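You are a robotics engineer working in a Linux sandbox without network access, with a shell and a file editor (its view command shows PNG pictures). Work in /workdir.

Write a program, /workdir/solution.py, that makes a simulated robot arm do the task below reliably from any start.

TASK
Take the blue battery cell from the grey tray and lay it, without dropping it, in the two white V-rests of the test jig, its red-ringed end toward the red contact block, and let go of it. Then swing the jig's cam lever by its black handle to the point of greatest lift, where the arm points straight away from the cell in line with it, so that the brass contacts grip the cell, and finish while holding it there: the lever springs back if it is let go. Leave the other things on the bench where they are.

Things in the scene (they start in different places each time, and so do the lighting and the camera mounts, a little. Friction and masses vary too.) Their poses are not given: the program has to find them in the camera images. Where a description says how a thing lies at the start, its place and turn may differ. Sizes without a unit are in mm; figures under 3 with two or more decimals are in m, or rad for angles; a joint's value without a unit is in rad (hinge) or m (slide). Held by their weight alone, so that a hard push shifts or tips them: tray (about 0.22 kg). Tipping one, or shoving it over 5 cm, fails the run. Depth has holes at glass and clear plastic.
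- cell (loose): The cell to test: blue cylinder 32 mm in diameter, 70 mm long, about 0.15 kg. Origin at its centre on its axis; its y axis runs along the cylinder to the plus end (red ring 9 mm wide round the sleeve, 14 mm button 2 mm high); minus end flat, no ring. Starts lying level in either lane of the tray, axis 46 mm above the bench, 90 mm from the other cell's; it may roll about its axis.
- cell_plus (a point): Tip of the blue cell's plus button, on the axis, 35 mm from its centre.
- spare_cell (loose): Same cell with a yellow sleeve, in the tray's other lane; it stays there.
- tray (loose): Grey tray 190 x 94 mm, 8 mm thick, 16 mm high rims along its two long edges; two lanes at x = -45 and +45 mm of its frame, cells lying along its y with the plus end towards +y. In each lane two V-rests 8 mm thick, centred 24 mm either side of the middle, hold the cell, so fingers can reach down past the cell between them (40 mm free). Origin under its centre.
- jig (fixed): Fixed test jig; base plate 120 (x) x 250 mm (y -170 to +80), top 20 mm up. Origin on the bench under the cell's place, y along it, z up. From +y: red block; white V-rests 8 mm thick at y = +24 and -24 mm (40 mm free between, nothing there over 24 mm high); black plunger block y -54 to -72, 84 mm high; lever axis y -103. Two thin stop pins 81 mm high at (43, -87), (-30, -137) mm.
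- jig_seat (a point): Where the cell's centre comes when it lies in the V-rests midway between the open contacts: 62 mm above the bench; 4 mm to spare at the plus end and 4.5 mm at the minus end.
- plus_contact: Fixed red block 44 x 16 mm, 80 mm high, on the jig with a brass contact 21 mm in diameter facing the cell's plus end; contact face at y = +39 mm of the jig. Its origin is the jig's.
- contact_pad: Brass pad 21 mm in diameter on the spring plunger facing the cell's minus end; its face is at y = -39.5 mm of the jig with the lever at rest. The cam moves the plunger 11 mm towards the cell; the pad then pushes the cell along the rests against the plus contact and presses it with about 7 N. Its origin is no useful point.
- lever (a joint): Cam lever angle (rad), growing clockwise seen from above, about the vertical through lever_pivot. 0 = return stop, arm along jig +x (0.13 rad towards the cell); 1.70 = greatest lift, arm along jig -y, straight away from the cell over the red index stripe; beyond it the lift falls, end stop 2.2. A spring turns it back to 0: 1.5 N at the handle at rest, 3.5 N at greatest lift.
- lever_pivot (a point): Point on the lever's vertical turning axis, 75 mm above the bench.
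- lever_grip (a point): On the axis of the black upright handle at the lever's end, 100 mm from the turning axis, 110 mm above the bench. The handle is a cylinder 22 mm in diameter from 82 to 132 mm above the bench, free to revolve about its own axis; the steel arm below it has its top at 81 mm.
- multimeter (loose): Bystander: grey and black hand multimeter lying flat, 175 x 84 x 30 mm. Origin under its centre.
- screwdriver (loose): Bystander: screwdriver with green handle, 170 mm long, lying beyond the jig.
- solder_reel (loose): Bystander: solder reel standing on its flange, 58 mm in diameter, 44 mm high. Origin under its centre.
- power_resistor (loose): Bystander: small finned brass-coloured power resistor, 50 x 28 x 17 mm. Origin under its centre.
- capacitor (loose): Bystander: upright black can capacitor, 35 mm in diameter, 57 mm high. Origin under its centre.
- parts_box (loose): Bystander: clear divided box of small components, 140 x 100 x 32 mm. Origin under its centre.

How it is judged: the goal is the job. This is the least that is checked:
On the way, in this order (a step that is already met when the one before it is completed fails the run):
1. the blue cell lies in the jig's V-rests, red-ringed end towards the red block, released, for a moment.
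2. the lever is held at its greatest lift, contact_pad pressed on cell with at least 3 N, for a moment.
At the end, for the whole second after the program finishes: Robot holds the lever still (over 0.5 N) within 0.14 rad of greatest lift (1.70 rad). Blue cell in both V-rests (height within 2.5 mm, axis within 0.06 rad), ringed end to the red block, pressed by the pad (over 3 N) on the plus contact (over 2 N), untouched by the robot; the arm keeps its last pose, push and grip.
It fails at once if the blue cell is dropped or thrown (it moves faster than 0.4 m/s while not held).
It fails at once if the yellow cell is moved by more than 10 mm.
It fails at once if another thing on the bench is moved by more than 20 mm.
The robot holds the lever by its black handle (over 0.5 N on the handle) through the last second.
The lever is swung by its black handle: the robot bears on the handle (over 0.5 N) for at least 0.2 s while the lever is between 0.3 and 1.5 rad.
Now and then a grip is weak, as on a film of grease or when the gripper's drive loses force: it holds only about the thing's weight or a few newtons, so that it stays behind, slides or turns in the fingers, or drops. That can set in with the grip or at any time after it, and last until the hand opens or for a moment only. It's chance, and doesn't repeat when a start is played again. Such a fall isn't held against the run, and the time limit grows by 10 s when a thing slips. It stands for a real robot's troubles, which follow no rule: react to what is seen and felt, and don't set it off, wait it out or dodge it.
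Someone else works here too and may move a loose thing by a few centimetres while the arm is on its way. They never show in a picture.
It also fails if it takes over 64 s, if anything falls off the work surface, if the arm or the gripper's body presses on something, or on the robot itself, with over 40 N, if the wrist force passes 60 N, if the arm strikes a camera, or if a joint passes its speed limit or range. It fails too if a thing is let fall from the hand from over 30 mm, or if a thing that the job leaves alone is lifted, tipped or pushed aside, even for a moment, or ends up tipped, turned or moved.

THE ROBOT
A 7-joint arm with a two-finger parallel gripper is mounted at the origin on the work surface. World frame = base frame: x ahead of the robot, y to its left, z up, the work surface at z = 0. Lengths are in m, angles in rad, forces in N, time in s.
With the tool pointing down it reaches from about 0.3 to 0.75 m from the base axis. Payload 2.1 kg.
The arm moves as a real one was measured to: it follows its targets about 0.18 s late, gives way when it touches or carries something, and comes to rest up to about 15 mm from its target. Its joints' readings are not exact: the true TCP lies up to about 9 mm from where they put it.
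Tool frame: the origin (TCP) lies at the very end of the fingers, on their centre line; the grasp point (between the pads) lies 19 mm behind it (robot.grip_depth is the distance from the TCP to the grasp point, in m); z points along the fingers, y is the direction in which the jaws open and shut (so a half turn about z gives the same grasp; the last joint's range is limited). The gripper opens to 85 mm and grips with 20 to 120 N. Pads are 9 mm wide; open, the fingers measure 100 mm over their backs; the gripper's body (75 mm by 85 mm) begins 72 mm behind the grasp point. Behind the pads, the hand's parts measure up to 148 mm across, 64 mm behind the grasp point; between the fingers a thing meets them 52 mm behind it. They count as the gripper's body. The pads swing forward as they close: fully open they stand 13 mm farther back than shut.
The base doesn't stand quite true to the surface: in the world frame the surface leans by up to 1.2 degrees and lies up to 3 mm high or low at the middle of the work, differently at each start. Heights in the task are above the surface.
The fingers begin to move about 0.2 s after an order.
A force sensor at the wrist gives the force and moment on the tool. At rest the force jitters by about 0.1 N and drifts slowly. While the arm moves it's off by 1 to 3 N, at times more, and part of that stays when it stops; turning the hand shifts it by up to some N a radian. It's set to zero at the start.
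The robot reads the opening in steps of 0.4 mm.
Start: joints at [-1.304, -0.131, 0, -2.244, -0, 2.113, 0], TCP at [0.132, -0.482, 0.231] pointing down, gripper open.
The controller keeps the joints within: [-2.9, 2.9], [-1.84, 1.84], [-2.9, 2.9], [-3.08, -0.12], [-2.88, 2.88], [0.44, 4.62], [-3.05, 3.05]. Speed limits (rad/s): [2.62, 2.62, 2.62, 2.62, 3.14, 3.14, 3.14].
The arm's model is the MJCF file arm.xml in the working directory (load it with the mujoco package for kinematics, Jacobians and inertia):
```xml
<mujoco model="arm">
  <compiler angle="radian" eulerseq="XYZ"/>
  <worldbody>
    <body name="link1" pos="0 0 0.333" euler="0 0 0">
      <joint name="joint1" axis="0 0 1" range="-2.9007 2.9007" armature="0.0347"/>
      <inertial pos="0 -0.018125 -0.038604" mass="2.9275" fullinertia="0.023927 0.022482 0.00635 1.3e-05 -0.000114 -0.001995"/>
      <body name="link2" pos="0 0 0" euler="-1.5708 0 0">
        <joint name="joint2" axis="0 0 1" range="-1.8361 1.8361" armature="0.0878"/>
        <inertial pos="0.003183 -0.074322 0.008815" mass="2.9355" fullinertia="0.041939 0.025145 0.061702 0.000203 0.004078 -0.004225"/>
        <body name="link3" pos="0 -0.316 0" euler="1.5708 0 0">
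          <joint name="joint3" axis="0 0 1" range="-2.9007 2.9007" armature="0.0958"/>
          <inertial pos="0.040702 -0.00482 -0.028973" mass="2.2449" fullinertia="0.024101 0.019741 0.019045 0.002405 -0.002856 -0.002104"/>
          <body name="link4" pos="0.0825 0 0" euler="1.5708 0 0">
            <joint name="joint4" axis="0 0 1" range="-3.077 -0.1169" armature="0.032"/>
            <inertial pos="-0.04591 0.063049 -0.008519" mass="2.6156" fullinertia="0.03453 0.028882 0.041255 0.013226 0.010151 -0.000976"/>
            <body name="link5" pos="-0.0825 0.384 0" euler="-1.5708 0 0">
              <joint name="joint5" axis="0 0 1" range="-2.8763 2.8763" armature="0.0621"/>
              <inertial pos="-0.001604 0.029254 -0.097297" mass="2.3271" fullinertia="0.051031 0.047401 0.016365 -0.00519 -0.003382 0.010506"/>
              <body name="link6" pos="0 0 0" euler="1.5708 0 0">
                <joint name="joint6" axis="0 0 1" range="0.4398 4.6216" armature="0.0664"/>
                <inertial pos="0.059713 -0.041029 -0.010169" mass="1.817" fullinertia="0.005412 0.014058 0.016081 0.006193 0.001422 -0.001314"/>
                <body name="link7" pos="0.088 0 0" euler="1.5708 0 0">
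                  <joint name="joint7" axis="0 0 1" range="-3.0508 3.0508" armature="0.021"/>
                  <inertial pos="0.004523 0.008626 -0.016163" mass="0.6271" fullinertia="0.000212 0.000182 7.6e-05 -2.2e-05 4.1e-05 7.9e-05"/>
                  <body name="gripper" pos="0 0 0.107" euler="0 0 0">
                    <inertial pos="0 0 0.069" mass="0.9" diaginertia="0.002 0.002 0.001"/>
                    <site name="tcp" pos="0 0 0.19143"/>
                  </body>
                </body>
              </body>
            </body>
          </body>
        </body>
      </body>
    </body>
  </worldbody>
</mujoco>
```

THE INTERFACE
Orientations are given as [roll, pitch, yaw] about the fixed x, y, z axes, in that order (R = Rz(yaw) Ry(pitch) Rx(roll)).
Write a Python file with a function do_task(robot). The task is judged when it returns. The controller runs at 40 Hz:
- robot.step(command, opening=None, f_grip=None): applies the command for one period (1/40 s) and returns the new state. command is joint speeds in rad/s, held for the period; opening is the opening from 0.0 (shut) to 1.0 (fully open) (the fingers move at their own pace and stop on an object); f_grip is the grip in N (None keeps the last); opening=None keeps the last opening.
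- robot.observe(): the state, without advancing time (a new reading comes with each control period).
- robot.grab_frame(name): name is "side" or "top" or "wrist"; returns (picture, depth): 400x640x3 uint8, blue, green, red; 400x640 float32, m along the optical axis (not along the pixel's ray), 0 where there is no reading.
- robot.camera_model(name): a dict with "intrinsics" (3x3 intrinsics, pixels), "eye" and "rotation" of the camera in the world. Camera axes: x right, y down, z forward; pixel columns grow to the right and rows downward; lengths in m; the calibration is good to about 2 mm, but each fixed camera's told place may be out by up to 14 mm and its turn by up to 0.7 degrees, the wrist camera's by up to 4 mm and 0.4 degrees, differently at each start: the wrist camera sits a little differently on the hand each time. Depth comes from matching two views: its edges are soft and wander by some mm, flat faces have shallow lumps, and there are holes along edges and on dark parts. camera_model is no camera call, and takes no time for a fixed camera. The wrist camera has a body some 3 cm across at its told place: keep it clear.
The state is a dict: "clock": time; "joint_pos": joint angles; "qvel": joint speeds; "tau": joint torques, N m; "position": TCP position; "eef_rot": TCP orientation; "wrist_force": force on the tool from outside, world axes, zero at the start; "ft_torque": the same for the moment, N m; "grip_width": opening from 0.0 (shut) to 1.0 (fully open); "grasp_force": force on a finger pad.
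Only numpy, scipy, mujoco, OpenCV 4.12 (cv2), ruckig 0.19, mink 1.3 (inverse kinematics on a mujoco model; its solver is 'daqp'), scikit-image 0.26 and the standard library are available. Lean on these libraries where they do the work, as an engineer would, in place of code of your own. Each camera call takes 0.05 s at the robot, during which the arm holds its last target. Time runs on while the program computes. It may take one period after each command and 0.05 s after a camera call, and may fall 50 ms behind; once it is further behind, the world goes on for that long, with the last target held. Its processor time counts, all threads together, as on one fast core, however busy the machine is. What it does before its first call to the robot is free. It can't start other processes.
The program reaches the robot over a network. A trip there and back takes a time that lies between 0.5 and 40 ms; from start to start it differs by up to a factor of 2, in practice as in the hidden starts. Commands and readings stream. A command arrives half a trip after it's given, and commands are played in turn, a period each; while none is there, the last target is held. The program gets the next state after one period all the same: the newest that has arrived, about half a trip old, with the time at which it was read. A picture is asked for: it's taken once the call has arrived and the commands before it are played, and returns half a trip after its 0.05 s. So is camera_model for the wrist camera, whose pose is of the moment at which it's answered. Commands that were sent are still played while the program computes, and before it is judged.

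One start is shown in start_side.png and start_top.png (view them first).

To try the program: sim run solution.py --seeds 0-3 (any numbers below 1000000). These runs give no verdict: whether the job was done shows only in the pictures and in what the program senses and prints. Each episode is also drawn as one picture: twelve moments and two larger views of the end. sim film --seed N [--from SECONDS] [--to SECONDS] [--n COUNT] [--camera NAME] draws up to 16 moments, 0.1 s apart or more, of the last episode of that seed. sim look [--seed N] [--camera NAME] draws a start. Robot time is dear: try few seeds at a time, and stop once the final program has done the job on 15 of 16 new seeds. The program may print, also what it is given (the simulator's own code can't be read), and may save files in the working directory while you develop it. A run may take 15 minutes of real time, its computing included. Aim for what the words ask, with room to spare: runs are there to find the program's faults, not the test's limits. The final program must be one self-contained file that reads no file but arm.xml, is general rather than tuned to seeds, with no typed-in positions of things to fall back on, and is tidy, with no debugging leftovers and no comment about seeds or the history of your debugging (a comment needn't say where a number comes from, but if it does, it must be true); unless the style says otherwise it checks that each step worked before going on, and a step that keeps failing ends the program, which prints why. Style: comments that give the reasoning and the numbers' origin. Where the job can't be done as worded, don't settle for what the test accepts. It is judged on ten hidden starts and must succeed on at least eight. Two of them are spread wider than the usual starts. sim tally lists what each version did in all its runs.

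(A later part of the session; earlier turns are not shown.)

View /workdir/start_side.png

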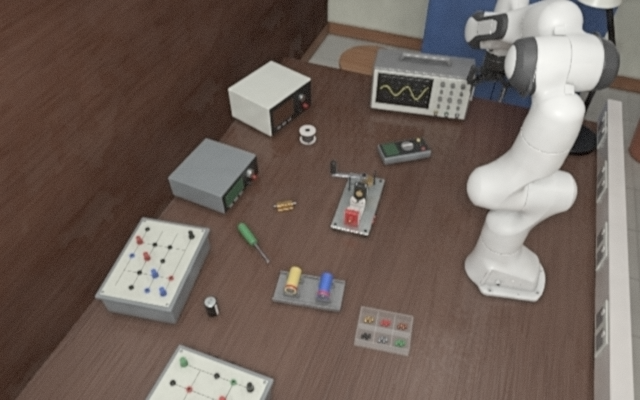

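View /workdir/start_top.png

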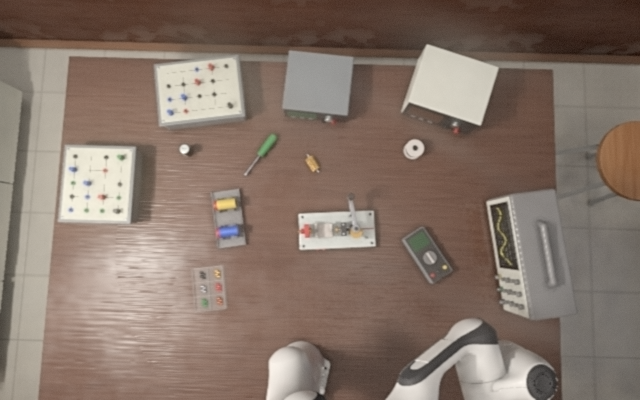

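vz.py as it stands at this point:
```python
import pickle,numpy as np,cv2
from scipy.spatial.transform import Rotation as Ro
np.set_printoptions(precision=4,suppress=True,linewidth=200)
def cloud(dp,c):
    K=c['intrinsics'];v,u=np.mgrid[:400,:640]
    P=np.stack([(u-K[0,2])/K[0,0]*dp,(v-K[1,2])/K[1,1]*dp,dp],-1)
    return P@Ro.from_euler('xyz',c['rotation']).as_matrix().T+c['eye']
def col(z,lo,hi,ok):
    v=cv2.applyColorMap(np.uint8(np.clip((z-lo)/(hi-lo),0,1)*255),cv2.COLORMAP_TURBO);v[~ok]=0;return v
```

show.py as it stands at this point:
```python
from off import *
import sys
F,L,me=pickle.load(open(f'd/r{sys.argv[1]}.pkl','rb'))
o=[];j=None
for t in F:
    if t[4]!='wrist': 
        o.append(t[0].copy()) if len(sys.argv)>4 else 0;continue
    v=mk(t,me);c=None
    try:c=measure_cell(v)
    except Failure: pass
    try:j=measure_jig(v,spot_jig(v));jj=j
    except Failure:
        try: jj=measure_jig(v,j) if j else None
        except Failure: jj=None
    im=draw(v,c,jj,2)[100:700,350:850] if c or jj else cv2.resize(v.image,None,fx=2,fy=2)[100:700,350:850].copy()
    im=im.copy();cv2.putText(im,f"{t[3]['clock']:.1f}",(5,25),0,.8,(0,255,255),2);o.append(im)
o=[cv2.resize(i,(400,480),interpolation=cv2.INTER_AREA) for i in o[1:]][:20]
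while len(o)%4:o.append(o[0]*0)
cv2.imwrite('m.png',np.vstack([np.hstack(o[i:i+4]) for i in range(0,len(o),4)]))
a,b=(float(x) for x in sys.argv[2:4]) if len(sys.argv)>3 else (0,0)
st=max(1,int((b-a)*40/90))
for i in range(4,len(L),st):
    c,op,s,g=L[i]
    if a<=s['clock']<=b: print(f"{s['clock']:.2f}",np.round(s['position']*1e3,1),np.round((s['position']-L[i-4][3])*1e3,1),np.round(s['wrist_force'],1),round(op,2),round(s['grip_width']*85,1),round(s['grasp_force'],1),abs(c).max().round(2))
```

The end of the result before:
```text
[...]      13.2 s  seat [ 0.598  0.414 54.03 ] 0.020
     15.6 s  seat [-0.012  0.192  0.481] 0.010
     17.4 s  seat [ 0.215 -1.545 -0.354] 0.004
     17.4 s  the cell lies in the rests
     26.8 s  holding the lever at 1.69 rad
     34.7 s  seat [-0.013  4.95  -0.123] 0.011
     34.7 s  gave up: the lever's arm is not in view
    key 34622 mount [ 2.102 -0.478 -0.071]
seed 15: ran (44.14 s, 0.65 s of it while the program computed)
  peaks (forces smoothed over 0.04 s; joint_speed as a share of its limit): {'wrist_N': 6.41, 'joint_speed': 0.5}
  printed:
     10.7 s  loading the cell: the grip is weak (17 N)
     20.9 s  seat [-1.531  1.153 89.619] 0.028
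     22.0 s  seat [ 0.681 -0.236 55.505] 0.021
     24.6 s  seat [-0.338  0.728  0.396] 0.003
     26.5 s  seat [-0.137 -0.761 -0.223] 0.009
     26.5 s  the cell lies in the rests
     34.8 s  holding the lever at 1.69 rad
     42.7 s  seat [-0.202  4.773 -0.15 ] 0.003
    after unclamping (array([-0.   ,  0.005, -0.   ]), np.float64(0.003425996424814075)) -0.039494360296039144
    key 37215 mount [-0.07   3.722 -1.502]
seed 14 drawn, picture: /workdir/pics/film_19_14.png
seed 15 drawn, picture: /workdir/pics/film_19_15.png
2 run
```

```bash
cd /workdir; cat solution.py | sed -n '1,420p'
```

```bash
cd /workdir; sed -n '421,$p' solution.py; python - <<'E'
from vz import *
F,L,me=pickle.load(open('d/r37215.pkl','rb'))
for i in range(4,len(L),3):
    c,op,s,g=L[i]
    if 7.8<s['clock']<10.8:print(f"{s['clock']:.2f}",np.round(s['position'][2]*1e3,1),np.round(s['wrist_force'],1),round(op,2),round(s['grip_width']*85,1),round(s['grasp_force'],1))
E
```

```text
"""Lay the blue cell in the test jig and hold the cam lever at its greatest lift.

The fixed cameras only say roughly where to go: they may be out by centimetres.
Every precise move is aimed with the wrist camera, which shares the arm's joint
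errors, so that these cancel between seeing a thing and reaching for it.
Units are m, rad, N and s. "Given" marks a number from the task description.
"""
from collections import deque
from contextlib import suppress
from itertools import product
from typing import NamedTuple

import cv2
import mink
import mujoco
import numpy as np
import ruckig
from scipy.optimize import least_squares
from scipy.spatial.transform import Rotation

cv2.setNumThreads(1)  # all threads' time is charged to the robot's clock

# --- The cell (given, but for the ring's place, measured in wrist pictures) ---
CELL_RADIUS = 0.016
CELL_HALF = 0.035
RING = (0.0225, 0.0315)  # along the axis, from the centre

# --- The jig, in its own frame (given, but for the red block's y, measured) ---
PLATE_X, PLATE_Y, PLATE_TOP = (-0.060, 0.060), (-0.170, 0.080), 0.020
BLOCK_X, BLOCK_Y, BLOCK_TOP = (-0.022, 0.022), (0.046, 0.062), 0.080
SEAT = np.array([0.0, 0.0, 0.062])
PIVOT_Y = -0.103
LEVER_LENGTH = 0.100
LEVER_ARM_TOP = 0.081
LEVER_REST_HEADING = 0.13
GREATEST_LIFT = 1.70
HANDLE_DIAMETER, HANDLE_TOP = 0.022, 0.132

# --- The hand (given) ---
FULL_OPENING = 0.085
GRIP_DEPTH = 0.019

X, Y, Z = np.eye(3)


class Failure(Exception):
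    """A step did not work; the caller may try it again."""


class Slipped(Failure):
    """The thing in the hand has slid or gone."""


def unit(v):
    return v / np.linalg.norm(v, axis=-1, keepdims=True)


def wrap(angle):
    return (angle + np.pi) % (2 * np.pi) - np.pi


def turn(rotation_vector):
    return Rotation.from_rotvec(rotation_vector).as_matrix()


def swing(a, b):
    """Rotation vector of the shortest turn from unit vector a to unit vector b."""
    axis = np.cross(a, b)
    size = np.linalg.norm(axis)
    return axis * np.arctan2(size, a @ b) / max(size, 1e-12)


class Pose(NamedTuple):
    """A frame in the world."""
    p: np.ndarray
    R: np.ndarray

    def to_world(self, points):
        return np.asarray(points) @ self.R.T + self.p

    def to_local(self, points):
        return (np.asarray(points) - self.p) @ self.R

    def shifted(self, offset):
        return Pose(self.p + offset, self.R)

    def backed_off(self, distance):
        """For a hand pose: drawn back along the fingers."""
        return self.shifted(-distance * self.R[:, 2])

    def backed_off_to(self, z):
        return self.backed_off((z - self.p[2]) / -self.R[2, 2])

    def twist(self):
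        """For a hand pose: its yaw counted from its azimuth, which is about minus joint 7."""
        x_axis = turn(swing(self.R[:, 2], -Z)) @ self.R[:, 0]
        return wrap(np.arctan2(x_axis[1], x_axis[0]) - np.arctan2(self.p[1], self.p[0]))


class Cell(NamedTuple):
    centre: np.ndarray
    axis: np.ndarray  # towards the red ring

    def in_frame(self, frame):
        return Cell(frame.to_local(self.centre), self.axis @ frame.R)


def hand_rotation(x_direction, up):
    """Fingers pointing against `up`, the tool's x as near to x_direction as can be."""
    y = unit(np.cross(-up, x_direction))
    return np.column_stack([np.cross(y, -up), y, -up])


def handle_place(angle, height):
    """Point on the handle's axis, in the jig's frame, at a lever angle."""
    heading = LEVER_REST_HEADING - angle
    return np.array([LEVER_LENGTH * np.cos(heading),
                     PIVOT_Y + LEVER_LENGTH * np.sin(heading), height])


def lever_angle_of(points):
    """The lever angle at which its arm would point at points given in the jig's frame."""
    return wrap(LEVER_REST_HEADING - np.arctan2(points[..., 1] - PIVOT_Y, points[..., 0]))


# =============================================================================
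# Seeing
# =============================================================================

class View:
    """One colour and depth picture, with its points in the world."""

    def __init__(self, image, depth, model, hand, eye_shift):
        self.image, self.depth, self.hand = image, depth, hand
        self.K = np.asarray(model["intrinsics"])
        self.camera = Pose(np.asarray(model["eye"]) + eye_shift,
                           Rotation.from_euler("xyz", model["rotation"]).as_matrix())
        self.points = self._unproject(depth)
        self.valid = depth > 0
        # Nearest surface about each pixel: tells what is hidden, despite soft edges.
        self.nearest = cv2.erode(np.where(self.valid, depth, np.float32(9)), np.ones((5, 5)))
        self._fit_bench()
        hue, saturation, value = cv2.split(cv2.cvtColor(image, cv2.COLOR_BGR2HSV))
        self.blue = (hue > 100) & (hue < 130) & (saturation > 70) & (value > 40)
        # Loose, as glare pales the red; the brown bench that gets in is told by its height.
        self.red = ((hue < 8) | (hue > 160)) & (saturation > 50) & (value > 70)

    def _unproject(self, depth):
        rows, columns = np.indices(depth.shape, dtype=np.float32)
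        scaled = np.dstack([columns * depth, rows * depth, depth])
        return cv2.transform(scaled, np.column_stack(
            [self.camera.R @ np.linalg.inv(self.K), self.camera.p]))

    def _fit_bench(self):
        """The bench is the plane that most points near z = 0 lie on."""
        points = self.points[::6, ::6][self.valid[::6, ::6]].astype(float)
        points = points[(abs(points[:, 2]) < 0.05) & (np.hypot(*points[:, :2].T) < 1.0)]
        if len(points) < 200:
            raise Failure("the bench is not in view")
        design = np.column_stack([points[:, :2], np.ones(len(points))])
        plane = np.array([0, 0, np.median(points[:, 2])])
        for band in (0.015, 0.010, 0.006, 0.004, 0.003):
            near = abs(points[:, 2] - design @ plane) < band
            plane = np.linalg.lstsq(design[near], points[near, 2], rcond=None)[0]
        self.up = unit(np.array([-plane[0], -plane[1], 1.0]))
        self._bench_level = plane[2] * self.up[2]

    def height(self, points):
        return points @ self.up - self._bench_level

    def on_bench(self, point):
        return point - self.height(point) * self.up

    def project(self, points):
        """Pixels and depths of world points."""
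        local = self.camera.to_local(points)
        return (local @ self.K.T)[..., :2] / local[..., 2:], local[..., 2]

    def sample(self, picture, pixels):
        """Nearest-pixel values; 0 outside the picture."""
        column, row = np.moveaxis(np.rint(pixels).astype(int), -1, 0)
        rows, columns = picture.shape
        inside = (column >= 0) & (column < columns) & (row >= 0) & (row < rows)
        return picture[row.clip(0, rows - 1), column.clip(0, columns - 1)] * inside

    def colour(self, blue, green, red):
        """A weighted sum of the colour channels."""
        return self.image.astype(np.float32) @ np.float32([blue, green, red])

    def blobs(self, mask, min_area):
        """Yield (points, area facing the camera) for each connected patch of a mask."""
        count, labels, stats, _ = cv2.connectedComponentsWithStats(mask.astype(np.uint8))
        for label in range(1, count):
            left, top, width, height, pixels = stats[label]
            if pixels < 12:
                continue
            box = np.s_[top:top + height, left:left + width]
            own = (labels[box] == label) & self.valid[box]
            if own.sum() < 8:
                continue
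            area = pixels * (np.median(self.depth[box][own]) / self.K[0, 0]) ** 2
            if area >= min_area:
                yield self.points[box][own].astype(float), area


class Edges:
    """Colour edges found near where a model puts them.

    Depth edges wander by millimetres, colour edges do not; so depth fixes only
    the distance of a thing, and its outline in the colour picture fixes the rest.
    """

    def __init__(self, view, feature, points, tangents, outwards, reach):
        """Look within `reach` (m) for the steepest outward fall of `feature`."""
        self.view = view
        pixels, depths = view.project(points)
        along = unit(view.project(points + 1e-3 * tangents)[0] - pixels)
        normals = np.column_stack([along[:, 1], -along[:, 0]])
        out = view.project(points + 1e-3 * outwards)[0] - pixels
        normals *= np.sign((normals * out).sum(1))[:, None]
        self.scale = depths / view.K[0, 0]  # metres per pixel

        span = max(reach / np.median(self.scale), 3.0)
        steps = np.arange(-span, span + 0.1, 0.25)
        lines = (pixels[:, None] + steps[:, None] * normals[:, None]).astype(np.float32)
        profiles = cv2.remap(feature, lines, None, cv2.INTER_LINEAR,
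                             borderMode=cv2.BORDER_REPLICATE)
        fall = -cv2.GaussianBlur(np.gradient(profiles, 0.25, axis=1), (13, 1), 3)
        best = fall.argmax(1)
        self.pixels = pixels + steps[best, None] * normals
        self.normals = normals
        # A fall of 8 grey levels a pixel is well above the pictures' noise.
        self.found = ((fall.max(1) > 8) & (best > 0) & (best < len(steps) - 1)
                      & (view.sample(view.nearest, self.pixels) > depths - 0.022))

    def misses(self, points):
        """How far (m) the same model points, moved, lie from the edges found."""
        offsets = ((self.view.project(points)[0] - self.pixels) * self.normals).sum(1)
        return (offsets * self.scale)[self.found]


def robust_fit(misses, count):
    """Parameters, in thousandths, that bring most misses within about half a mm."""
    fit = least_squares(lambda x: 1e3 * misses(1e-3 * x), np.zeros(count), loss="soft_l1",
                        f_scale=0.5, x_scale="jac", ftol=1e-3, max_nfev=20)
    return 1e-3 * fit.x


def spot_cell(view):
    """Rough pose of the blue cell: the largest blue patch of about its size."""
    best = None
    # Side on, the sleeve shows 32 x 58 mm; the plugs on the boards are far smaller.
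    for points, area in view.blobs(view.blue, min_area=5e-4):
        middle = np.median(points, axis=0)
        if (area < 3.5e-3 and -0.01 < view.height(middle) < 0.25
                and 0.2 < np.hypot(*middle[:2]) < 0.9 and (best is None or area > best[0])):
            best = area, points[np.linalg.norm(points - middle, axis=1) < 0.045], middle
    if best is None:
        raise Failure("the blue cell is not in view")
    _, sleeve, middle = best
    axis = np.linalg.svd(sleeve - sleeve.mean(0), full_matrices=False)[2][0]
    # The ring is the reddest place on the sleeve's line, 33 mm from the blue's middle
    # or less if part of the blue is hidden.
    along = np.linspace(-0.040, 0.040, 81)
    redness = view.sample(view.colour(0, -1, 1), view.project(middle + np.outer(along, axis))[0])
    ring = along[np.convolve(redness, np.hanning(9), "same").argmax()]
    if redness.max() < 25 or abs(ring) < 0.010:
        raise Failure("the cell's red ring is not in view")
    axis = axis * np.sign(ring)
    # The points seen lie on the near side, most of a radius from the axis.
    away = unit(np.cross(axis, np.cross(middle - view.camera.p, axis)))
    return Cell(middle + 0.85 * CELL_RADIUS * away + (abs(ring) - np.mean(RING)) * axis, axis)


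def cell_outline(cell, eye):
    """(points, tangents, outwards) of the sleeve's two sides and the ring's two rims."""
    side = unit(np.cross(cell.axis, eye - cell.centre))
    front = np.cross(side, cell.axis)

    def radial(angles):
        return np.outer(np.cos(angles), front) + np.outer(np.sin(angles), side)

    grazing = np.arccos(CELL_RADIUS / ((eye - cell.centre) @ front))
    out = radial(np.repeat([-grazing, grazing], 16))
    along = np.tile(np.linspace(-0.028, 0.018, 16), 2)
    sides = (cell.centre + np.outer(along, cell.axis) + CELL_RADIUS * out,
             np.tile(cell.axis, (32, 1)), out)
    out = radial(np.tile(np.linspace(-0.8, 0.8, 10), 2))
    rims = (cell.centre + np.outer(np.repeat(RING, 10), cell.axis) + CELL_RADIUS * out,
            np.cross(cell.axis, out), np.outer(np.repeat([-1, 1], 10), cell.axis))
    return sides, rims


def measure_cell(view):
    """Pose of the blue cell from a wrist picture, by fitting the cylinder."""
    cell, eye = spot_cell(view), view.camera.p
    core = cv2.erode(view.blue.astype(np.uint8), np.ones((5, 5))).astype(bool)
    surface = view.points[core & view.valid].astype(float)
    surface = surface[np.linalg.norm(surface - cell.centre, axis=1) < 0.045]
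    if len(surface) < 60:
        raise Failure("too little of the cell is in view")
    surface = surface[::max(1, len(surface) // 120)]
    blueness, redness = view.colour(1, -0.5, -0.5), view.colour(-0.5, -0.5, 1)

    for reach in (0.008, 0.004, 0.003):
        sides, rims = cell_outline(cell, eye)
        side_edges, rim_edges = Edges(view, blueness, *sides, reach), Edges(view, redness, *rims, reach)
        across = np.linalg.svd(cell.axis[None])[2][1:]

        def moved(x):
            return Cell(cell.centre + x[:3], unit(cell.axis + x[3:] @ across))

        def surface_misses(trial):
            return np.linalg.norm(np.cross(surface - trial.centre, trial.axis), axis=1) - CELL_RADIUS

        def misses(x):
            trial = moved(x)
            sides, rims = cell_outline(trial, eye)
            return np.concatenate([0.4 * surface_misses(trial),
                                   side_edges.misses(sides[0]), rim_edges.misses(rims[0])])

        cell = moved(robust_fit(misses, 5))
    if rim_edges.found.sum() < 5 or np.median(abs(surface_misses(cell))) > 0.002:
        raise Failure("the blue patch does not fit the cell's shape")
    return cell


def spot_jig(view):
    """Rough pose of the jig: try each red patch as the block, at every heading."""
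    ys = np.linspace(-0.160, 0.070, 12)
    model = np.array([(x, y, z) for y in ys for x, z in
                      [(-0.075, 0), (-0.047, PLATE_TOP), (0.047, PLATE_TOP), (0.075, 0)]]
                     + [(x, y, 0) for x in (-0.04, 0, 0.04) for y in (-0.185, 0.095)])
    block = np.array([0, np.mean(BLOCK_Y), 0])
    headings = np.arange(0, 2 * np.pi, 0.03)
    rotations = turn(swing(Z, view.up)) @ turn(np.outer(headings, Z))
    heights = view.height(view.points)
    best_score, best = 0, None
    # The block's top is 44 x 16 mm; a third of it will do.
    for points, _ in view.blobs(view.red & (abs(heights - BLOCK_TOP) < 0.012), min_area=2.3e-4):
        foot = view.on_bench(points.mean(0))
        pixels, depths = view.project(foot + (model - block) @ rotations.transpose(0, 2, 1))
        seen = view.sample(view.depth, pixels)
        scores = ((seen > 0) & (abs(seen - depths) < 0.008)).mean(1)
        # Several neighbouring headings score alike: take the middle of them.
        index = np.convolve(np.tile(scores, 3), np.hanning(9), "same")[len(scores):-len(scores)].argmax()
        if scores[index] > best_score:
            best_score, best = scores[index], Pose(foot - rotations[index] @ block, rotations[index])
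    if best_score < 0.5:
        raise Failure("the jig is not in view")
    return best


def rectangle_outline(xs, ys, z, count, eye):
    """(points, tangents, outwards) of those edges of a box's top that show no side face."""
    corners = np.array([(xs[0], ys[0], z), (xs[1], ys[0], z), (xs[1], ys[1], z), (xs[0], ys[1], z)])
    rows = []
    for start, end in zip(corners, np.roll(corners, -1, axis=0)):
        tangent = unit(end - start)
        outward = np.cross(tangent, Z)
        if unit(eye - start) @ outward < 0.03:
            rows += [(start + u * (end - start), tangent, outward) for u in np.linspace(0.1, 0.9, count)]
    return np.array(rows).transpose(1, 0, 2)


def measure_jig(view, guess):
    """Refine the jig's pose on the outlines of its plate and its red block."""
    jig = Pose(view.on_bench(guess.p), turn(swing(guess.R[:, 2], view.up)) @ guess.R)
    eye, hand = jig.to_local([view.camera.p, view.hand.p])
    parts = [(view.colour(0.5, 0.5, 0), rectangle_outline(PLATE_X, PLATE_Y, PLATE_TOP, 24, eye)),
             (view.colour(-0.5, -0.5, 1), rectangle_outline(BLOCK_X, BLOCK_Y, BLOCK_TOP, 12, eye))]
    for reach in (0.012, 0.005, 0.003):
        edges = [Edges(view, feature, jig.to_world(points), tangents @ jig.R.T, outwards @ jig.R.T, reach)
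                 for feature, (points, tangents, outwards) in parts]

        def moved(x):
            return Pose(jig.to_world([x[0], x[1], 0]), jig.R @ turn(x[2] * Z))

        def misses(x):
            trial = moved(x)
            # x[3] takes up the camera's error of scale, about 1 %, so that the pose
            # is truest under the hand. The last entry keeps it small.
            stretch = x[3] * (X + Y)
            return np.concatenate([found.misses(trial.to_world(points + stretch * (points - hand)))
                                   for found, (_, (points, _, _)) in zip(edges, parts)] + [[0.05 * x[3]]])

        if sum(found.found.sum() for found in edges) < 20:
            raise Failure("too little of the jig's outline is in view")
        fit = robust_fit(misses, 4)
        agree = abs(misses(fit)[:-1]) < 0.001
        jig = moved(fit)
    # Edges of both directions must agree with the pose, or it could slide along one.
    outwards = np.concatenate([outline[2][found.found] for found, (_, outline) in zip(edges, parts)])
    if abs(outwards[agree, :2]).sum(0).min() < 6:
        raise Failure("the jig's outline does not fit")
    return jig


def measure_lever(view, jig):
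    """The lever's angle, from the top of its steel arm between hub and handle."""
    local = jig.to_local(view.points[view.valid & (abs(view.height(view.points) - LEVER_ARM_TOP) < 0.004)])
    angles, radii = lever_angle_of(local), np.hypot(local[:, 0], local[:, 1] - PIVOT_Y)
    # The angles span the lever's travel, 0 to 2.2 (given), and leave out the plunger block.
    angles = angles[(radii > 0.035) & (radii < 0.080) & (angles > -0.3) & (angles < 2.4)]
    if len(angles) < 60:
        raise Failure("the lever's arm is not in view")
    return np.median(angles)


def surroundings(view, cell):
    """Points near the cell that belong neither to it nor to the hand."""
    offset = view.points - cell.centre
    along = offset @ cell.axis
    square = (offset * offset).sum(-1)
    own = (abs(along) < CELL_HALF + 0.003) & (square - along ** 2 < (CELL_RADIUS + 0.003) ** 2)
    x, y, z = np.moveaxis(view.hand.to_local(view.points), -1, 0)
    hand = (z < 0.003) & (abs(x) < 0.045) & (abs(y) < 0.085)
    # Soft depth edges leave a veil of false points behind both: cut a margin too.
    hidden = cv2.dilate((view.valid & (own | hand)).astype(np.uint8), np.ones((7, 7)))
    return view.points[view.valid & (hidden == 0) & (square < 0.16 ** 2)]
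```

```text


def hand_fits(pose, opening, obstacles):
    """Whether the open hand can come down along its fingers to a pose."""
    x, y, z = pose.to_local(obstacles).T
    # Half sizes in x and y and the lowest z of fingertips, fingers, links and body:
    # the given or measured sizes plus 2 mm.
    tiers = [(0.0065, opening / 2 + 0.008, 0.0), (0.011, opening / 2 + 0.014, -0.020),
             (0.022, opening / 2 + 0.036, -0.055), (0.040, 0.076, -0.080)]
    struck = np.any([(abs(x) < dx) & (abs(y) < dy) & (z < dz) for dx, dy, dz in tiers], axis=0)
    return struck.sum() < 6  # a few points are stray readings


def wrist_mount_error(view):
    """How far the wrist camera misplaces things near the fingers, in the tool's frame.

    The open pads are in the picture and their true place is known: faces half
    the opening from the centre line, 9 mm wide (given), upper ends 58 mm behind
    the TCP (the mean of measurements over many mounts).
    """
    points = view.hand.to_local(view.points[view.valid & (view.depth < 0.2)])
    x, y, z = points.T
    finger = (abs(x) < 0.015) & (abs(abs(y) - FULL_OPENING / 2) < 0.012)
    middle = finger & (z > -0.052) & (z < -0.026)
    if min((middle & (y > 0)).sum(), (middle & (y < 0)).sum()) < 50:
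        raise Failure("the wrist camera does not see the fingers")
    face, other_face = (np.percentile(abs(y[middle & side]), 10) for side in (y > 0, y < 0))
    # The camera sits to the -y side, so it is the +y pad whose face it sees well.
    top = np.percentile(z[finger & (y > 0) & (y < face + 0.0007) & (z > -0.070)], 2)
    front = np.percentile(x[finger & (z > top + 0.029) & (z < top + 0.038)], 20)
    return np.array([front + 0.0045, (face - other_face) / 2, top + 0.058])


# =============================================================================
# Moving
# =============================================================================

class Arm:
    """Follows Cartesian paths to about a millimetre.

    The arm acts as a spring and damper pulling each joint to its target against
    dry friction. The constants were fitted to logged moves. Targets are set
    ahead of the path by what it takes to overcome damping, inertia and friction.
    """

    PERIOD = 1 / 40
    DELAY = 4  # periods from a command to its effect in the readings
    JOINT_SPRING = np.diag([40.0, 30, 50, 25, 35, 25, 10])
    JOINT_DAMPER = np.diag([4.0, 6, 5, 5, 3, 2, 1])
    FLANGE_SPRING = np.array([400.0] * 3 + [15.0] * 3)
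    FLANGE_DAMPER = np.array([37.0] * 3 + [2.0] * 3)
    FRICTION = np.array([0.8, 1.15, 0.8, 1.0, 0.7, 0.6, 0.5])  # N m
    MAX_COMMAND = 2.2  # rad/s, under the lowest speed limit of 2.62
    CRASH_FORCE = 25.0  # well short of the 40 N that fails the run

    def __init__(self, robot):
        self.robot = robot
        self.model = mujoco.MjModel.from_xml_path("arm.xml")
        self.model.jnt_range[:] += [0.12, -0.12]  # room for the targets' lead
        self.ik = mink.Configuration(self.model)
        self.reach = mink.FrameTask("tcp", "site", position_cost=10.0, orientation_cost=1.0)
        # Holding joint 3 at zero takes up the seventh freedom and keeps the elbow up.
        self.elbow = mink.PostureTask(self.model, cost=[0, 0, 3.0, 0, 0, 0, 0])
        self.elbow.set_target(np.zeros(7))
        self.limits = [mink.ConfigurationLimit(self.model)]

        self.state = robot.observe()
        self.sent = np.array(self.state["joint_pos"])
        self.ik.update(self.sent)
        self.goal = self.pose
        self.planned = deque([self.sent] * (self.DELAY + 1), maxlen=self.DELAY + 1)
        self.speed = np.zeros(7)
        self.integral = np.zeros(7)
        self.opening, self.grip_force = FULL_OPENING, 40.0
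        self.held_width = None  # set while something is gripped
        self.mount_error = np.zeros(3)

    @property
    def pose(self):
        return Pose(np.array(self.state["position"]),
                    Rotation.from_euler("xyz", self.state["eef_rot"]).as_matrix())

    @property
    def width(self):
        return self.state["grip_width"] * FULL_OPENING

    @property
    def grip_is_weak(self):
        return self.state["grasp_force"] < 0.4 * self.grip_force

    @property
    def force(self):
        return np.array(self.state["wrist_force"])

    def look(self, name="wrist"):
        image, depth = self.robot.grab_frame(name)
        model = self.robot.camera_model(name)
        self.state = self.robot.observe()
        shift = -self.pose.R @ self.mount_error if name == "wrist" else 0
        return View(image, depth, model, self.pose, shift)

    def step(self, goal):
        """One control period towards a hand pose."""
        self.goal = goal
        self.reach.set_target(mink.SE3.from_rotation_and_translation(mink.SO3.from_matrix(goal.R), goal.p))
        for _ in range(2):
            self.ik.integrate_inplace(mink.solve_ik(
                self.ik, [self.reach, self.elbow], 1.0, "daqp", damping=1e-4, limits=self.limits), 1.0)
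        q, data = self.ik.q, self.ik.data
        speed = (q - self.planned[-1]) / self.PERIOD
        acceleration, self.speed = (speed - self.speed) / self.PERIOD, speed
        error = self.planned[0] - self.state["joint_pos"]
        self.planned.append(q)

        jacobian, inertial = np.zeros((6, 7)), np.zeros(7)
        flange = data.body("gripper")
        mujoco.mj_jac(self.model, data, jacobian[:3], jacobian[3:], flange.xpos, flange.id)
        mujoco.mj_crb(self.model, data)
        mujoco.mj_mulM(self.model, data, inertial, acceleration)
        spring = self.JOINT_SPRING + jacobian.T * self.FLANGE_SPRING @ jacobian
        damper = self.JOINT_DAMPER + jacobian.T * self.FLANGE_DAMPER @ jacobian

        # Gains tuned on a model of the arm. Only 80 % of the friction is cancelled
        # outright, as more would make the joints hunt; a bounded integral, active
        # at low speed, finds the rest and carries the load.
        learning = (abs(error) > 0.0004) & (abs(speed) < 0.15)
        self.integral += 200 * self.PERIOD * error.clip(-0.006, 0.006) * learning
        self.integral = self.integral.clip(-2.5, 2.5)
        friction = self.FRICTION * (0.8 * np.tanh(speed / 0.01 + error / 0.002) + self.integral)
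        target = q + np.linalg.solve(spring, damper @ speed + inertial + friction) + 0.5 * error.clip(-0.02, 0.02)

        command = ((target - self.sent) / self.PERIOD).clip(-self.MAX_COMMAND, self.MAX_COMMAND)
        self.sent = self.sent + command * self.PERIOD
        self.state = self.robot.step(command, opening=self.opening / FULL_OPENING, f_grip=self.grip_force)

    def check_grip(self, firm=False):
        """The jaws close in when the thing slides off the pads, and part if it forces them."""
        if self.held_width is not None and abs(self.width - self.held_width) > 0.005:
            self.held_width = None
            raise Slipped(f"the grip is lost (opening {1e3 * self.width:.0f} mm)")
        if firm and self.grip_is_weak:
            raise Slipped(f"the grip is weak ({self.state['grasp_force']:.0f} N)")

    def follow(self, path, duration, ramp=0.35, touch=None, firm=False):
        """Run along path(0..1), taking `duration` at full speed plus a smooth `ramp`.

        With `touch`, stop once that much force opposes the fingers, and return True.
        With `firm`, a weak grip stops the move just as a lost one does.
        """
        plan, trajectory = ruckig.InputParameter(1), ruckig.Trajectory(1)
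        speed = 1 / max(duration, 0.05)
        plan.target_position, plan.max_velocity = [1.0], [speed]
        plan.max_acceleration, plan.max_jerk = [2 * speed / ramp], [4 * speed / ramp ** 2]
        ruckig.Ruckig(1).calculate(plan, trajectory)

        # The sensor's offset changes with the pose, so forces count from the move's start.
        rest_force, recent = self.force, deque(maxlen=3)
        count = int(trajectory.duration / self.PERIOD) + 1 + (self.DELAY if touch else 0)
        for tick in range(1, count + 1):
            (progress,), (rate,), _ = trajectory.at_time(min(tick * self.PERIOD, trajectory.duration))
            self.step(path(progress))
            recent.append(self.force - rest_force)
            force = np.mean(recent, axis=0)
            if np.linalg.norm(force) > self.CRASH_FORCE:
                self.give_way()
                raise Failure("the hand ran into something")
            if touch and -force @ self.goal.R[:, 2] > touch:
                self.give_way()
                return True
            try:
                self.check_grip(firm)
            except Slipped:
                for fraction in np.linspace(1, 0, 8):  # brake over 0.2 s
                    progress = min(progress + fraction * rate * self.PERIOD, 1.0)
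                    self.step(path(progress))
                raise
        return False

    def give_way(self):
        """Stop pushing: bring the goal back to where the hand is."""
        start, end = self.goal, self.pose.p
        for fraction in np.linspace(0.25, 1, 4):
            self.step(start.shifted(fraction * (end - start.p)))

    def move(self, goal, speed=0.35, touch=None, firm=False):
        """Go to a pose, round the base and never through joint 7's stop."""
        def coordinates(pose):
            return np.array([np.hypot(*pose.p[:2]), np.arctan2(pose.p[1], pose.p[0]), pose.p[2],
                             pose.twist(), *swing(-Z, pose.R[:, 2])])

        def path(u):
            radius, azimuth, z, twist, *tilt = start + u * change
            yaw = azimuth + twist
            return Pose(np.array([radius * np.cos(azimuth), radius * np.sin(azimuth), z]),
                        turn(tilt) @ hand_rotation([np.cos(yaw), np.sin(yaw), 0], Z))

        start = coordinates(self.goal)
        change = coordinates(goal) - start
        distance = np.linalg.norm(change[:3] * [1, start[0], 1])
        duration = max(distance / speed, abs(change[3]) / 1.5, np.linalg.norm(change[4:]) / 0.6)
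        return self.follow(path, duration, ramp=0.25 + 0.6 * speed, touch=touch, firm=firm)

    def settle(self, tolerance=0.0012, patience=0.8):
        """Wait until the hand is still and at its goal, or patience runs out."""
        trail = deque(maxlen=self.DELAY + 1)
        for _ in range(int(patience / self.PERIOD)):
            self.step(self.goal)
            self.check_grip()
            trail.append(self.pose.p)
            if (len(trail) == trail.maxlen and np.ptp(trail, axis=0).max() < 0.0004
                    and np.linalg.norm(trail[-1] - self.goal.p) < tolerance):
                break

    def wait_for_fingers(self):
        """They start 0.2 s after an order (given); then wait until they have stopped."""
        widths = deque(maxlen=5)
        for tick in range(60):
            self.step(self.goal)
            widths.append(self.width)
            if tick >= 14 and np.ptp(widths) < 0.0005:
                break

    def grip(self, width, force):
        """Close on a thing of known width."""
        self.opening, self.grip_force = 0.0, force
        self.wait_for_fingers()
        # The fingers flex, so the opening reads 2 or 3 mm under the thing's width.
        if abs(self.width - (width - 0.002)) > 0.004:
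            raise Failure(f"the jaws closed to {1e3 * self.width:.0f} mm, not {1e3 * width:.0f}")
        self.held_width = self.width

    def release(self, opening):
        self.held_width, self.opening = None, opening
        self.wait_for_fingers()


# =============================================================================
# The job
# =============================================================================

class Grasp(NamedTuple):
    """A way to take the cell; the defaults are the best one."""
    opening: float = 0.054  # 11 mm to spare each side, 40 mm short of the other cell
    depth: float = GRIP_DEPTH  # of the fingertips below the cell's axis
    shift: float = 0.0  # along the axis; the rests leave room for 10 mm
    lean: float = 0.0  # of the hand, about the axis
    side: float = 1.0  # +1 has the camera at the ring's end, where it sees most; -1 at the other

    def cost(self):
        return (abs(self.lean) / 0.25 + abs(self.shift) / 0.010
                + (GRIP_DEPTH - self.depth) / 0.009 + (0.054 - self.opening) / 0.020)

    def pose(self, cell, up):
        x_axis = -self.side * cell.axis
        level = hand_rotation(x_axis, up)
        # The hand takes half of a tilted cell's slope now, and the rest at the jig.
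        R = turn(self.lean * cell.axis) @ turn(swing(level[:, 0], x_axis) / 2) @ level
        return Pose(cell.centre + self.shift * cell.axis + self.depth * R[:, 2], R)

    def within(self, max_twist, cell):
        """This grasp, or the same from the other side if joint 7 would have to turn too far."""
        return self if abs(self.pose(cell, Z).twist()) < max_twist else self._replace(side=-self.side)


# Narrower, shallower, shifted and leaning grasps are for a cell that has fallen among things.
GRASPS = sorted((Grasp(*choice) for choice in product(
    (0.054, 0.042), (GRIP_DEPTH, 0.013, 0.008), (0, 0.009, -0.009), (0, 0.25, -0.25, 0.5, -0.5))),
    key=Grasp.cost)


class Job:
    CELL_GRIP = 50.0  # over 30 times the cell's weight
    HANDLE_GRIP = 40.0  # over 10 times the lever's spring
    HANDLE_OPENING = 0.060
    LOOK_HEIGHT = 0.175  # fingertips 43 mm over the handle, the tallest thing in the work
    HOVER = 0.055  # above the seat: the cell's underside is then 17 mm over the jig's blocks
    HANDLE_GRIP_HEIGHT = 0.096  # fingertips 15 mm over the steel arm, pads along the handle
    TRIES = 5  # about as many fresh grips as the time limit has room for

    def __init__(self, robot):
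        self.arm = Arm(robot)
        self.home = self.arm.pose
        self.jig = None
        self.grasp = Grasp()
        self.held = None  # the cell in the tool's frame, as last seen

    def run(self):
        self.arm.mount_error = self.attempt("calibrating the wrist camera",
                                            lambda: wrist_mount_error(self.arm.look()))
        self.jig = self.attempt("finding the jig", lambda: self.spot(spot_jig, ("top", "side")))
        self.attempt("measuring the jig", self.survey_jig)
        self.attempt("loading the cell", self.load_cell, self.back_away)
        self.attempt("swinging the lever", self.clamp_cell, self.leave_lever)

    def attempt(self, name, step, recover=lambda: None):
        for _ in range(self.TRIES):
            try:
                return step()
            except Failure as reason:
                self.say(f"{name}: {reason}")
            recover()
        raise Failure(f"{name} failed {self.TRIES} times")

    def say(self, text):
        print(f"{self.arm.state['clock']:5.1f} s  {text}")

    def spot(self, finder, cameras):
        """The finder's result from the first camera in which it succeeds."""
        for name in cameras[:-1]:
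            with suppress(Failure):
                return finder(self.arm.look(name))
        return finder(self.arm.look(cameras[-1]))

    def go_and_look(self, goal, speed=0.35, tolerance=0.0015):
        self.arm.move(goal, speed)
        self.arm.settle(tolerance)
        return self.arm.look()

    def rise(self, z, speed=0.25):
        """Draw the hand back along the fingers until it is at least that high."""
        if self.arm.goal.p[2] < z - 0.002:
            self.arm.move(self.arm.goal.backed_off_to(z), speed)

    def survey_jig(self):
        """Look at the jig while the hand is empty and hides none of it."""
        self.arm.opening = Grasp().opening
        view = self.go_and_look(Pose(np.array([*self.jig.p[:2], self.LOOK_HEIGHT + 0.020]),
                                     hand_rotation(-self.jig.R[:, 1], Z)), 0.5, 0.005)
        self.jig = measure_jig(view, spot_jig(view))

    def back_away(self):
        """After a failed try: get clear, keeping hold of the cell if it is still there."""
        with suppress(Slipped):
            self.arm.settle(0.005, 0.3)
            if self.arm.held_width is not None:
                return
        self.arm.release(self.grasp.opening)
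        self.rise(self.LOOK_HEIGHT)
        self.arm.settle(0.005)

    # --- The cell ---

    def load_cell(self):
        if self.arm.held_width is None:
            view = self.look_at_cell()
            if self.is_seated(view):  # it slipped out right over the rests
                return
            self.pick(view)
        self.place()

    def look_at_cell(self):
        """A wrist picture from above the cell, wherever it lies."""
        try:
            rough = self.spot(spot_cell, ("top", "wrist", "side"))
        except Failure:  # the arm may be hiding it
            self.go_and_look(self.home, 0.5, 0.01)
            rough = self.spot(spot_cell, ("top", "side"))
        self.arm.opening = Grasp().opening
        if abs(rough.axis[2]) < 0.6:  # a rough slope is only believed when it is steep
            rough = Cell(rough.centre, unit(rough.axis * [1, 1, 0]))
        # Joint 7 stops at 3.05; leave room for the error of the rough heading.
        self.grasp = Grasp().within(2.7, rough)
        return self.go_and_look(self.grasp.pose(rough, Z).backed_off_to(self.LOOK_HEIGHT), 0.5, 0.005)

    def pick(self, view):
        arm = self.arm
        cell = measure_cell(view)
        # Look again with the fingertips just above it: the closer view is the truer
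        # one, and someone may have moved it while the hand was on its way.
        for _ in range(self.TRIES):
            obstacles = surroundings(view, cell)
            side = self.grasp.within(2.88, cell).side
            grasp = next((g for g in (g._replace(side=side) for g in GRASPS)
                          if hand_fits(g.pose(cell, view.up), g.opening, obstacles)), None)
            if grasp is None:
                raise Failure("there is no room for the fingers beside the cell")
            self.grasp, arm.opening = grasp, grasp.opening
            above = grasp.pose(cell, view.up).backed_off(0.050)
            view = self.go_and_look(above, 0.2, 0.002)
            aimed, cell = cell, measure_cell(view)
            if np.linalg.norm(cell.centre - aimed.centre) < 0.005:
                break
        else:
            raise Failure("the cell does not stay put")

        if arm.move(grasp.pose(cell, view.up), 0.07, touch=6.0):
            raise Failure("the fingers touched something on the way down")
        arm.settle()
        view = arm.look()
        goal = grasp.pose(measure_cell(view), view.up)
        miss = view.hand.to_local(goal.p)
        if np.linalg.norm(miss) > 0.008:
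            raise Failure("the cell is not between the fingers")
        if abs(miss[1]) > 0.0012:  # off centre, the first finger to touch would drag the tray
            arm.move(goal, 0.05)
            arm.settle()
        arm.grip(2 * CELL_RADIUS, self.CELL_GRIP)
        self.held = Cell(grasp.side * grasp.shift * X - grasp.depth * Z, -grasp.side * X)
        self.lift(grasp)

    def lift(self, grasp):
        """Raise the cell; if the grip is not sound, put it back while that is still possible."""
        arm, start = self.arm, self.arm.goal
        top = start.backed_off_to(max(self.carry_z() - grasp.depth, start.p[2] + 0.030))
        try:
            try:
                arm.move(top, 0.15, firm=True)
            except Slipped:
                if arm.held_width is None or arm.grip_is_weak:
                    raise
                self.say("the grip weakened for a moment")
                arm.move(top, 0.15, firm=True)
            arm.settle(0.005)
            self.held = self.measure_held(arm.look())
            if -self.held.centre[2] < 0.6 * grasp.depth:
                raise Slipped("the cell is sliding in the fingers")
            arm.check_grip(firm=True)
        except Slipped:
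            if arm.held_width is not None:
                with suppress(Slipped):
                    self.set_down(start, 0.018)  # it may hang that much lower by now
                arm.release(grasp.opening)
            raise

    def set_down(self, goal, slow_zone):
        """Lower the cell towards a hand pose, the last part slowly, until it is borne."""
        arm = self.arm
        if np.linalg.norm(arm.goal.p - goal.p) > slow_zone:
            if arm.move(goal.shifted(slow_zone * Z), 0.06, touch=5.0):
                return
            arm.settle(patience=0.3)
        # 3 N is twice the cell's weight, and above the sensor's error at this speed.
        if not arm.move(goal, 0.015, touch=3.0):
            arm.give_way()

    def carry_z(self):
        """Height for the cell's axis that clears all on the way from here to the seat."""
        way = np.linspace(self.arm.goal.p, self.jig.p, 30) - self.jig.to_world(handle_place(0, 0))
        past_handle = np.hypot(way[:, 0], way[:, 1]).min() < 0.085
        return self.jig.to_world(SEAT)[2] + self.HOVER + past_handle * (HANDLE_TOP - BLOCK_TOP)

    def measure_held(self, view):
        """How the cell sits in the fingers, in the tool's frame."""
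        cell = measure_cell(view).in_frame(view.hand)
        if np.linalg.norm(cell.centre) > 0.050:
            raise Failure("the cell is not in the hand")
        return Cell(cell.centre, unit(cell.axis * [1, 0, 1]))  # flat pads hold it square

    def seating_pose(self, height):
        """The hand pose that puts the held cell that far above the seat."""
        up, side = self.jig.R[:, 2], self.grasp.side
        R = hand_rotation(-side * self.jig.R[:, 1], up) @ turn(swing(self.held.axis, -side * X))
        return Pose(self.jig.to_world(SEAT) + height * up - R @ self.held.centre, R)

    def seat_error(self, view):
        """The cell's offset from the seat, in the jig's frame, and its axis's angle to it."""
        with suppress(Failure):  # a leaning hand may see too little: the last pose then stands
            self.jig = measure_jig(view, self.jig)
        cell = measure_cell(view).in_frame(self.jig)
        return cell.centre - SEAT, np.linalg.norm(swing(cell.axis, Y))

    def is_seated(self, view):
        """Whether the cell lies in both rests, the right way round.

        Caught on a contact or on a rest's edge it would be higher or tilted by far more
        than these limits. Level and at this height it can only be between the contacts,
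        so its place along the axis needs no close test.
        """
        if np.linalg.norm(self.jig.to_local(measure_cell(view).centre)[:2]) > 0.050:
            return False
        offset, tilt = self.seat_error(view)
        return bool(abs(offset[0]) < 0.003 and abs(offset[2]) < 0.0025 and tilt < 0.06)

    def place(self):
        arm = self.arm
        height = self.carry_z() - self.jig.to_world(SEAT)[2]
        self.rise(self.seating_pose(height).p[2] - 0.005, 0.15)
        if height > self.HOVER + 0.001 or self.grasp.side < 0:
            # From the lever's side the camera takes in the plate's end only from higher up.
            view = self.go_and_look(self.seating_pose(max(height, self.HOVER + 0.035)), 0.25, 0.003)
            self.seat_error(view)

        # Line up above the seat. The gaps to the contacts are 4 mm (given): accept half.
        for _ in range(self.TRIES):
            view = self.go_and_look(self.seating_pose(self.HOVER), 0.25)
            self.held = self.measure_held(view)
            offset, tilt = self.seat_error(view)
            if np.hypot(*offset[:2]) < 0.002 and tilt < 0.05:
                break
        else:
            raise Failure("the cell does not line up with the rests")

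        self.set_down(self.seating_pose(-0.003), 0.010)
        arm.settle(0.003, 0.3)
        if not self.is_seated(arm.look()):
            raise Failure("the cell did not go down into the rests")
        arm.release(Grasp().opening)
        self.rise(self.jig.p[2] + self.LOOK_HEIGHT)
        arm.settle(0.005)
        if not self.is_seated(arm.look()):
            raise Failure("the cell did not stay in the rests")
        self.say("the cell lies in the rests")

    # --- The lever ---

    def lever_pose(self, angle):
        """Jaws along the handle's path: the spring then bears on a pad, not on friction."""
        point = handle_place(angle, self.HANDLE_GRIP_HEIGHT)
        outward = self.jig.R @ (point - [0, PIVOT_Y, point[2]])
        return Pose(self.jig.to_world(point), hand_rotation(outward, self.jig.R[:, 2]))

    def swing_lever(self, angle):
        """Lead the handle along its arc; any gap between hand and arc is closed on the way."""
        hand = self.arm.goal
        start = lever_angle_of(self.jig.to_local(hand.p))
        ideal = self.lever_pose(start)
        gap, twist = hand.p - ideal.p, Rotation.from_matrix(hand.R @ ideal.R.T).as_rotvec()

        def path(u):
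            p, R = self.lever_pose(start + u * (angle - start))
            return Pose(p + (1 - u) * gap, turn((1 - u) * twist) @ R)

        self.arm.follow(path, abs(angle - start) / 0.7)  # rad/s: 70 mm/s at the handle
        self.arm.settle(patience=1.2)

    def clamp_cell(self):
        arm = self.arm
        arm.opening = self.HANDLE_OPENING
        # From 60 mm above the grip the fingertips clear the handle by 24 mm.
        view = self.go_and_look(self.lever_pose(0).backed_off(0.060), tolerance=0.002)
        self.jig = measure_jig(view, self.jig)
        if arm.move(self.lever_pose(measure_lever(view, self.jig)), 0.08, touch=6.0):
            raise Failure("the fingers touched something on the way down")
        arm.settle()
        arm.grip(HANDLE_DIAMETER, self.HANDLE_GRIP)
        arm.check_grip(firm=True)
        self.swing_lever(GREATEST_LIFT)

        # The lever itself is measured, as the fingers flex and the arm gives way.
        for _ in range(self.TRIES):
            view = arm.look()
            self.jig = measure_jig(view, self.jig)
            angle = measure_lever(view, self.jig)
            # A weak grip might let the spring part the jaws later: better take a new one.
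            arm.check_grip(firm=True)
            if abs(angle - GREATEST_LIFT) < 0.03:  # well inside the 0.14 allowed
                self.say(f"holding the lever at {angle:.2f} rad")
                return
            hand_angle = lever_angle_of(self.jig.to_local(view.hand.p))
            self.swing_lever(hand_angle + np.clip(GREATEST_LIFT - angle, -0.2, 0.2))
        raise Failure("the lever does not come to its greatest lift")

    def leave_lever(self):
        """Lead the lever back, if it is still held, so that it does not snap to its stop."""
        if self.arm.held_width is not None:
            with suppress(Failure):
                self.swing_lever(0.02)
        self.arm.release(self.HANDLE_OPENING)
        self.rise(self.jig.p[2] + self.LOOK_HEIGHT)


def do_task(robot):
    job = Job(robot)
    try:
        job.run()
    except Failure as reason:
        job.say(f"gave up: {reason}")
7.88 32.3 [-0.9 -0.9  0.5] 0.64 54.1 0.0
7.95 32.3 [-1.1 -0.9  0.5] 0.64 54.1 0.0
8.03 32.2 [-0.9 -0.7  0.7] 0.64 54.1 0.0
8.10 32.0 [-1.3 -0.6  0.6] 0.64 54.1 0.0
8.18 31.8 [-1.1 -0.7  0.9] 0.64 54.1 0.0
8.25 31.7 [-0.8 -1.1  0.7] 0.64 54.1 0.0
8.32 31.7 [-0.9 -0.8  0.8] 0.0 54.1 0.0
8.40 31.7 [-0.9 -1.1  0.7] 0.0 54.1 0.0
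8.47 31.7 [-0.6 -0.9  0.7] 0.0 54.1 0.0
8.55 31.7 [-0.8 -1.1  0.5] 0.0 45.5 0.0
8.62 31.7 [-0.8 -0.8  0.6] 0.0 34.4 0.0
8.70 32.2 [-1.1 -1.1 -0.6] 0.0 29.3 50.4
8.78 32.2 [-1.  -1.5 -0.8] 0.0 29.3 50.4
8.85 32.2 [-0.5 -1.1 -0.5] 0.0 29.3 50.3
8.93 32.1 [-1.1 -1.  -0.9] 0.0 30.7 16.9
9.00 32.8 [-0.4 -1.1 -1.2] 0.0 31.1 11.2
9.07 36.0 [-0.1 -0.8 -0.5] 0.0 31.1 10.7
9.15 39.1 [-0.  -0.9 -0.3] 0.0 31.1 10.1
9.22 40.5 [-0.5 -1.2  0.2] 0.0 31.1 9.9
9.30 40.6 [-0.2 -1.2 -0.2] 0.0 31.1 9.9
9.38 40.6 [-0.2 -0.9 -0.1] 0.0 31.1 9.9
9.45 40.5 [ 0.1 -1.   0.5] 0.0 31.1 10.0
9.53 40.5 [-0.  -1.2  0.9] 0.0 31.1 10.0
9.60 40.4 [-0.3 -1.5  0.9] 0.0 31.1 10.0
9.68 39.9 [-1.1 -0.8  1. ] 0.0 31.1 10.1
9.75 38.9 [-1.2 -1.5  1.5] 0.0 31.1 10.6
9.82 37.3 [-0.7 -1.   1.6] 0.0 31.1 11.0
9.90 35.4 [-0.7 -0.9  1.1] 0.0 31.1 11.3
9.97 33.8 [-0.9 -0.5  1.5] 0.0 31.1 11.6
10.05 32.9 [-0.8 -0.6  1.7] 0.0 31.1 11.8
10.12 32.7 [-1.2 -0.6  1.4] 0.0 31.1 11.8
10.20 32.7 [-1.2 -0.1  1.5] 0.64 31.1 11.8
10.28 32.7 [-1.2 -0.3  1.6] 0.64 31.1 11.8
10.35 32.7 [-1.3 -0.2  1.4] 0.64 31.1 11.8
10.43 32.7 [-0.9 -0.6  0.6] 0.64 32.2 0.0
10.50 32.7 [-1.  -0.5  0.9] 0.64 42.9 0.0
10.57 32.7 [-1.  -0.6  1. ] 0.64 53.3 0.0
10.65 32.7 [-1.  -0.6  0.6] 0.64 54.1 0.0
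10.72 32.7 [-0.7 -0.8  0.6] 0.64 54.1 0.0
```

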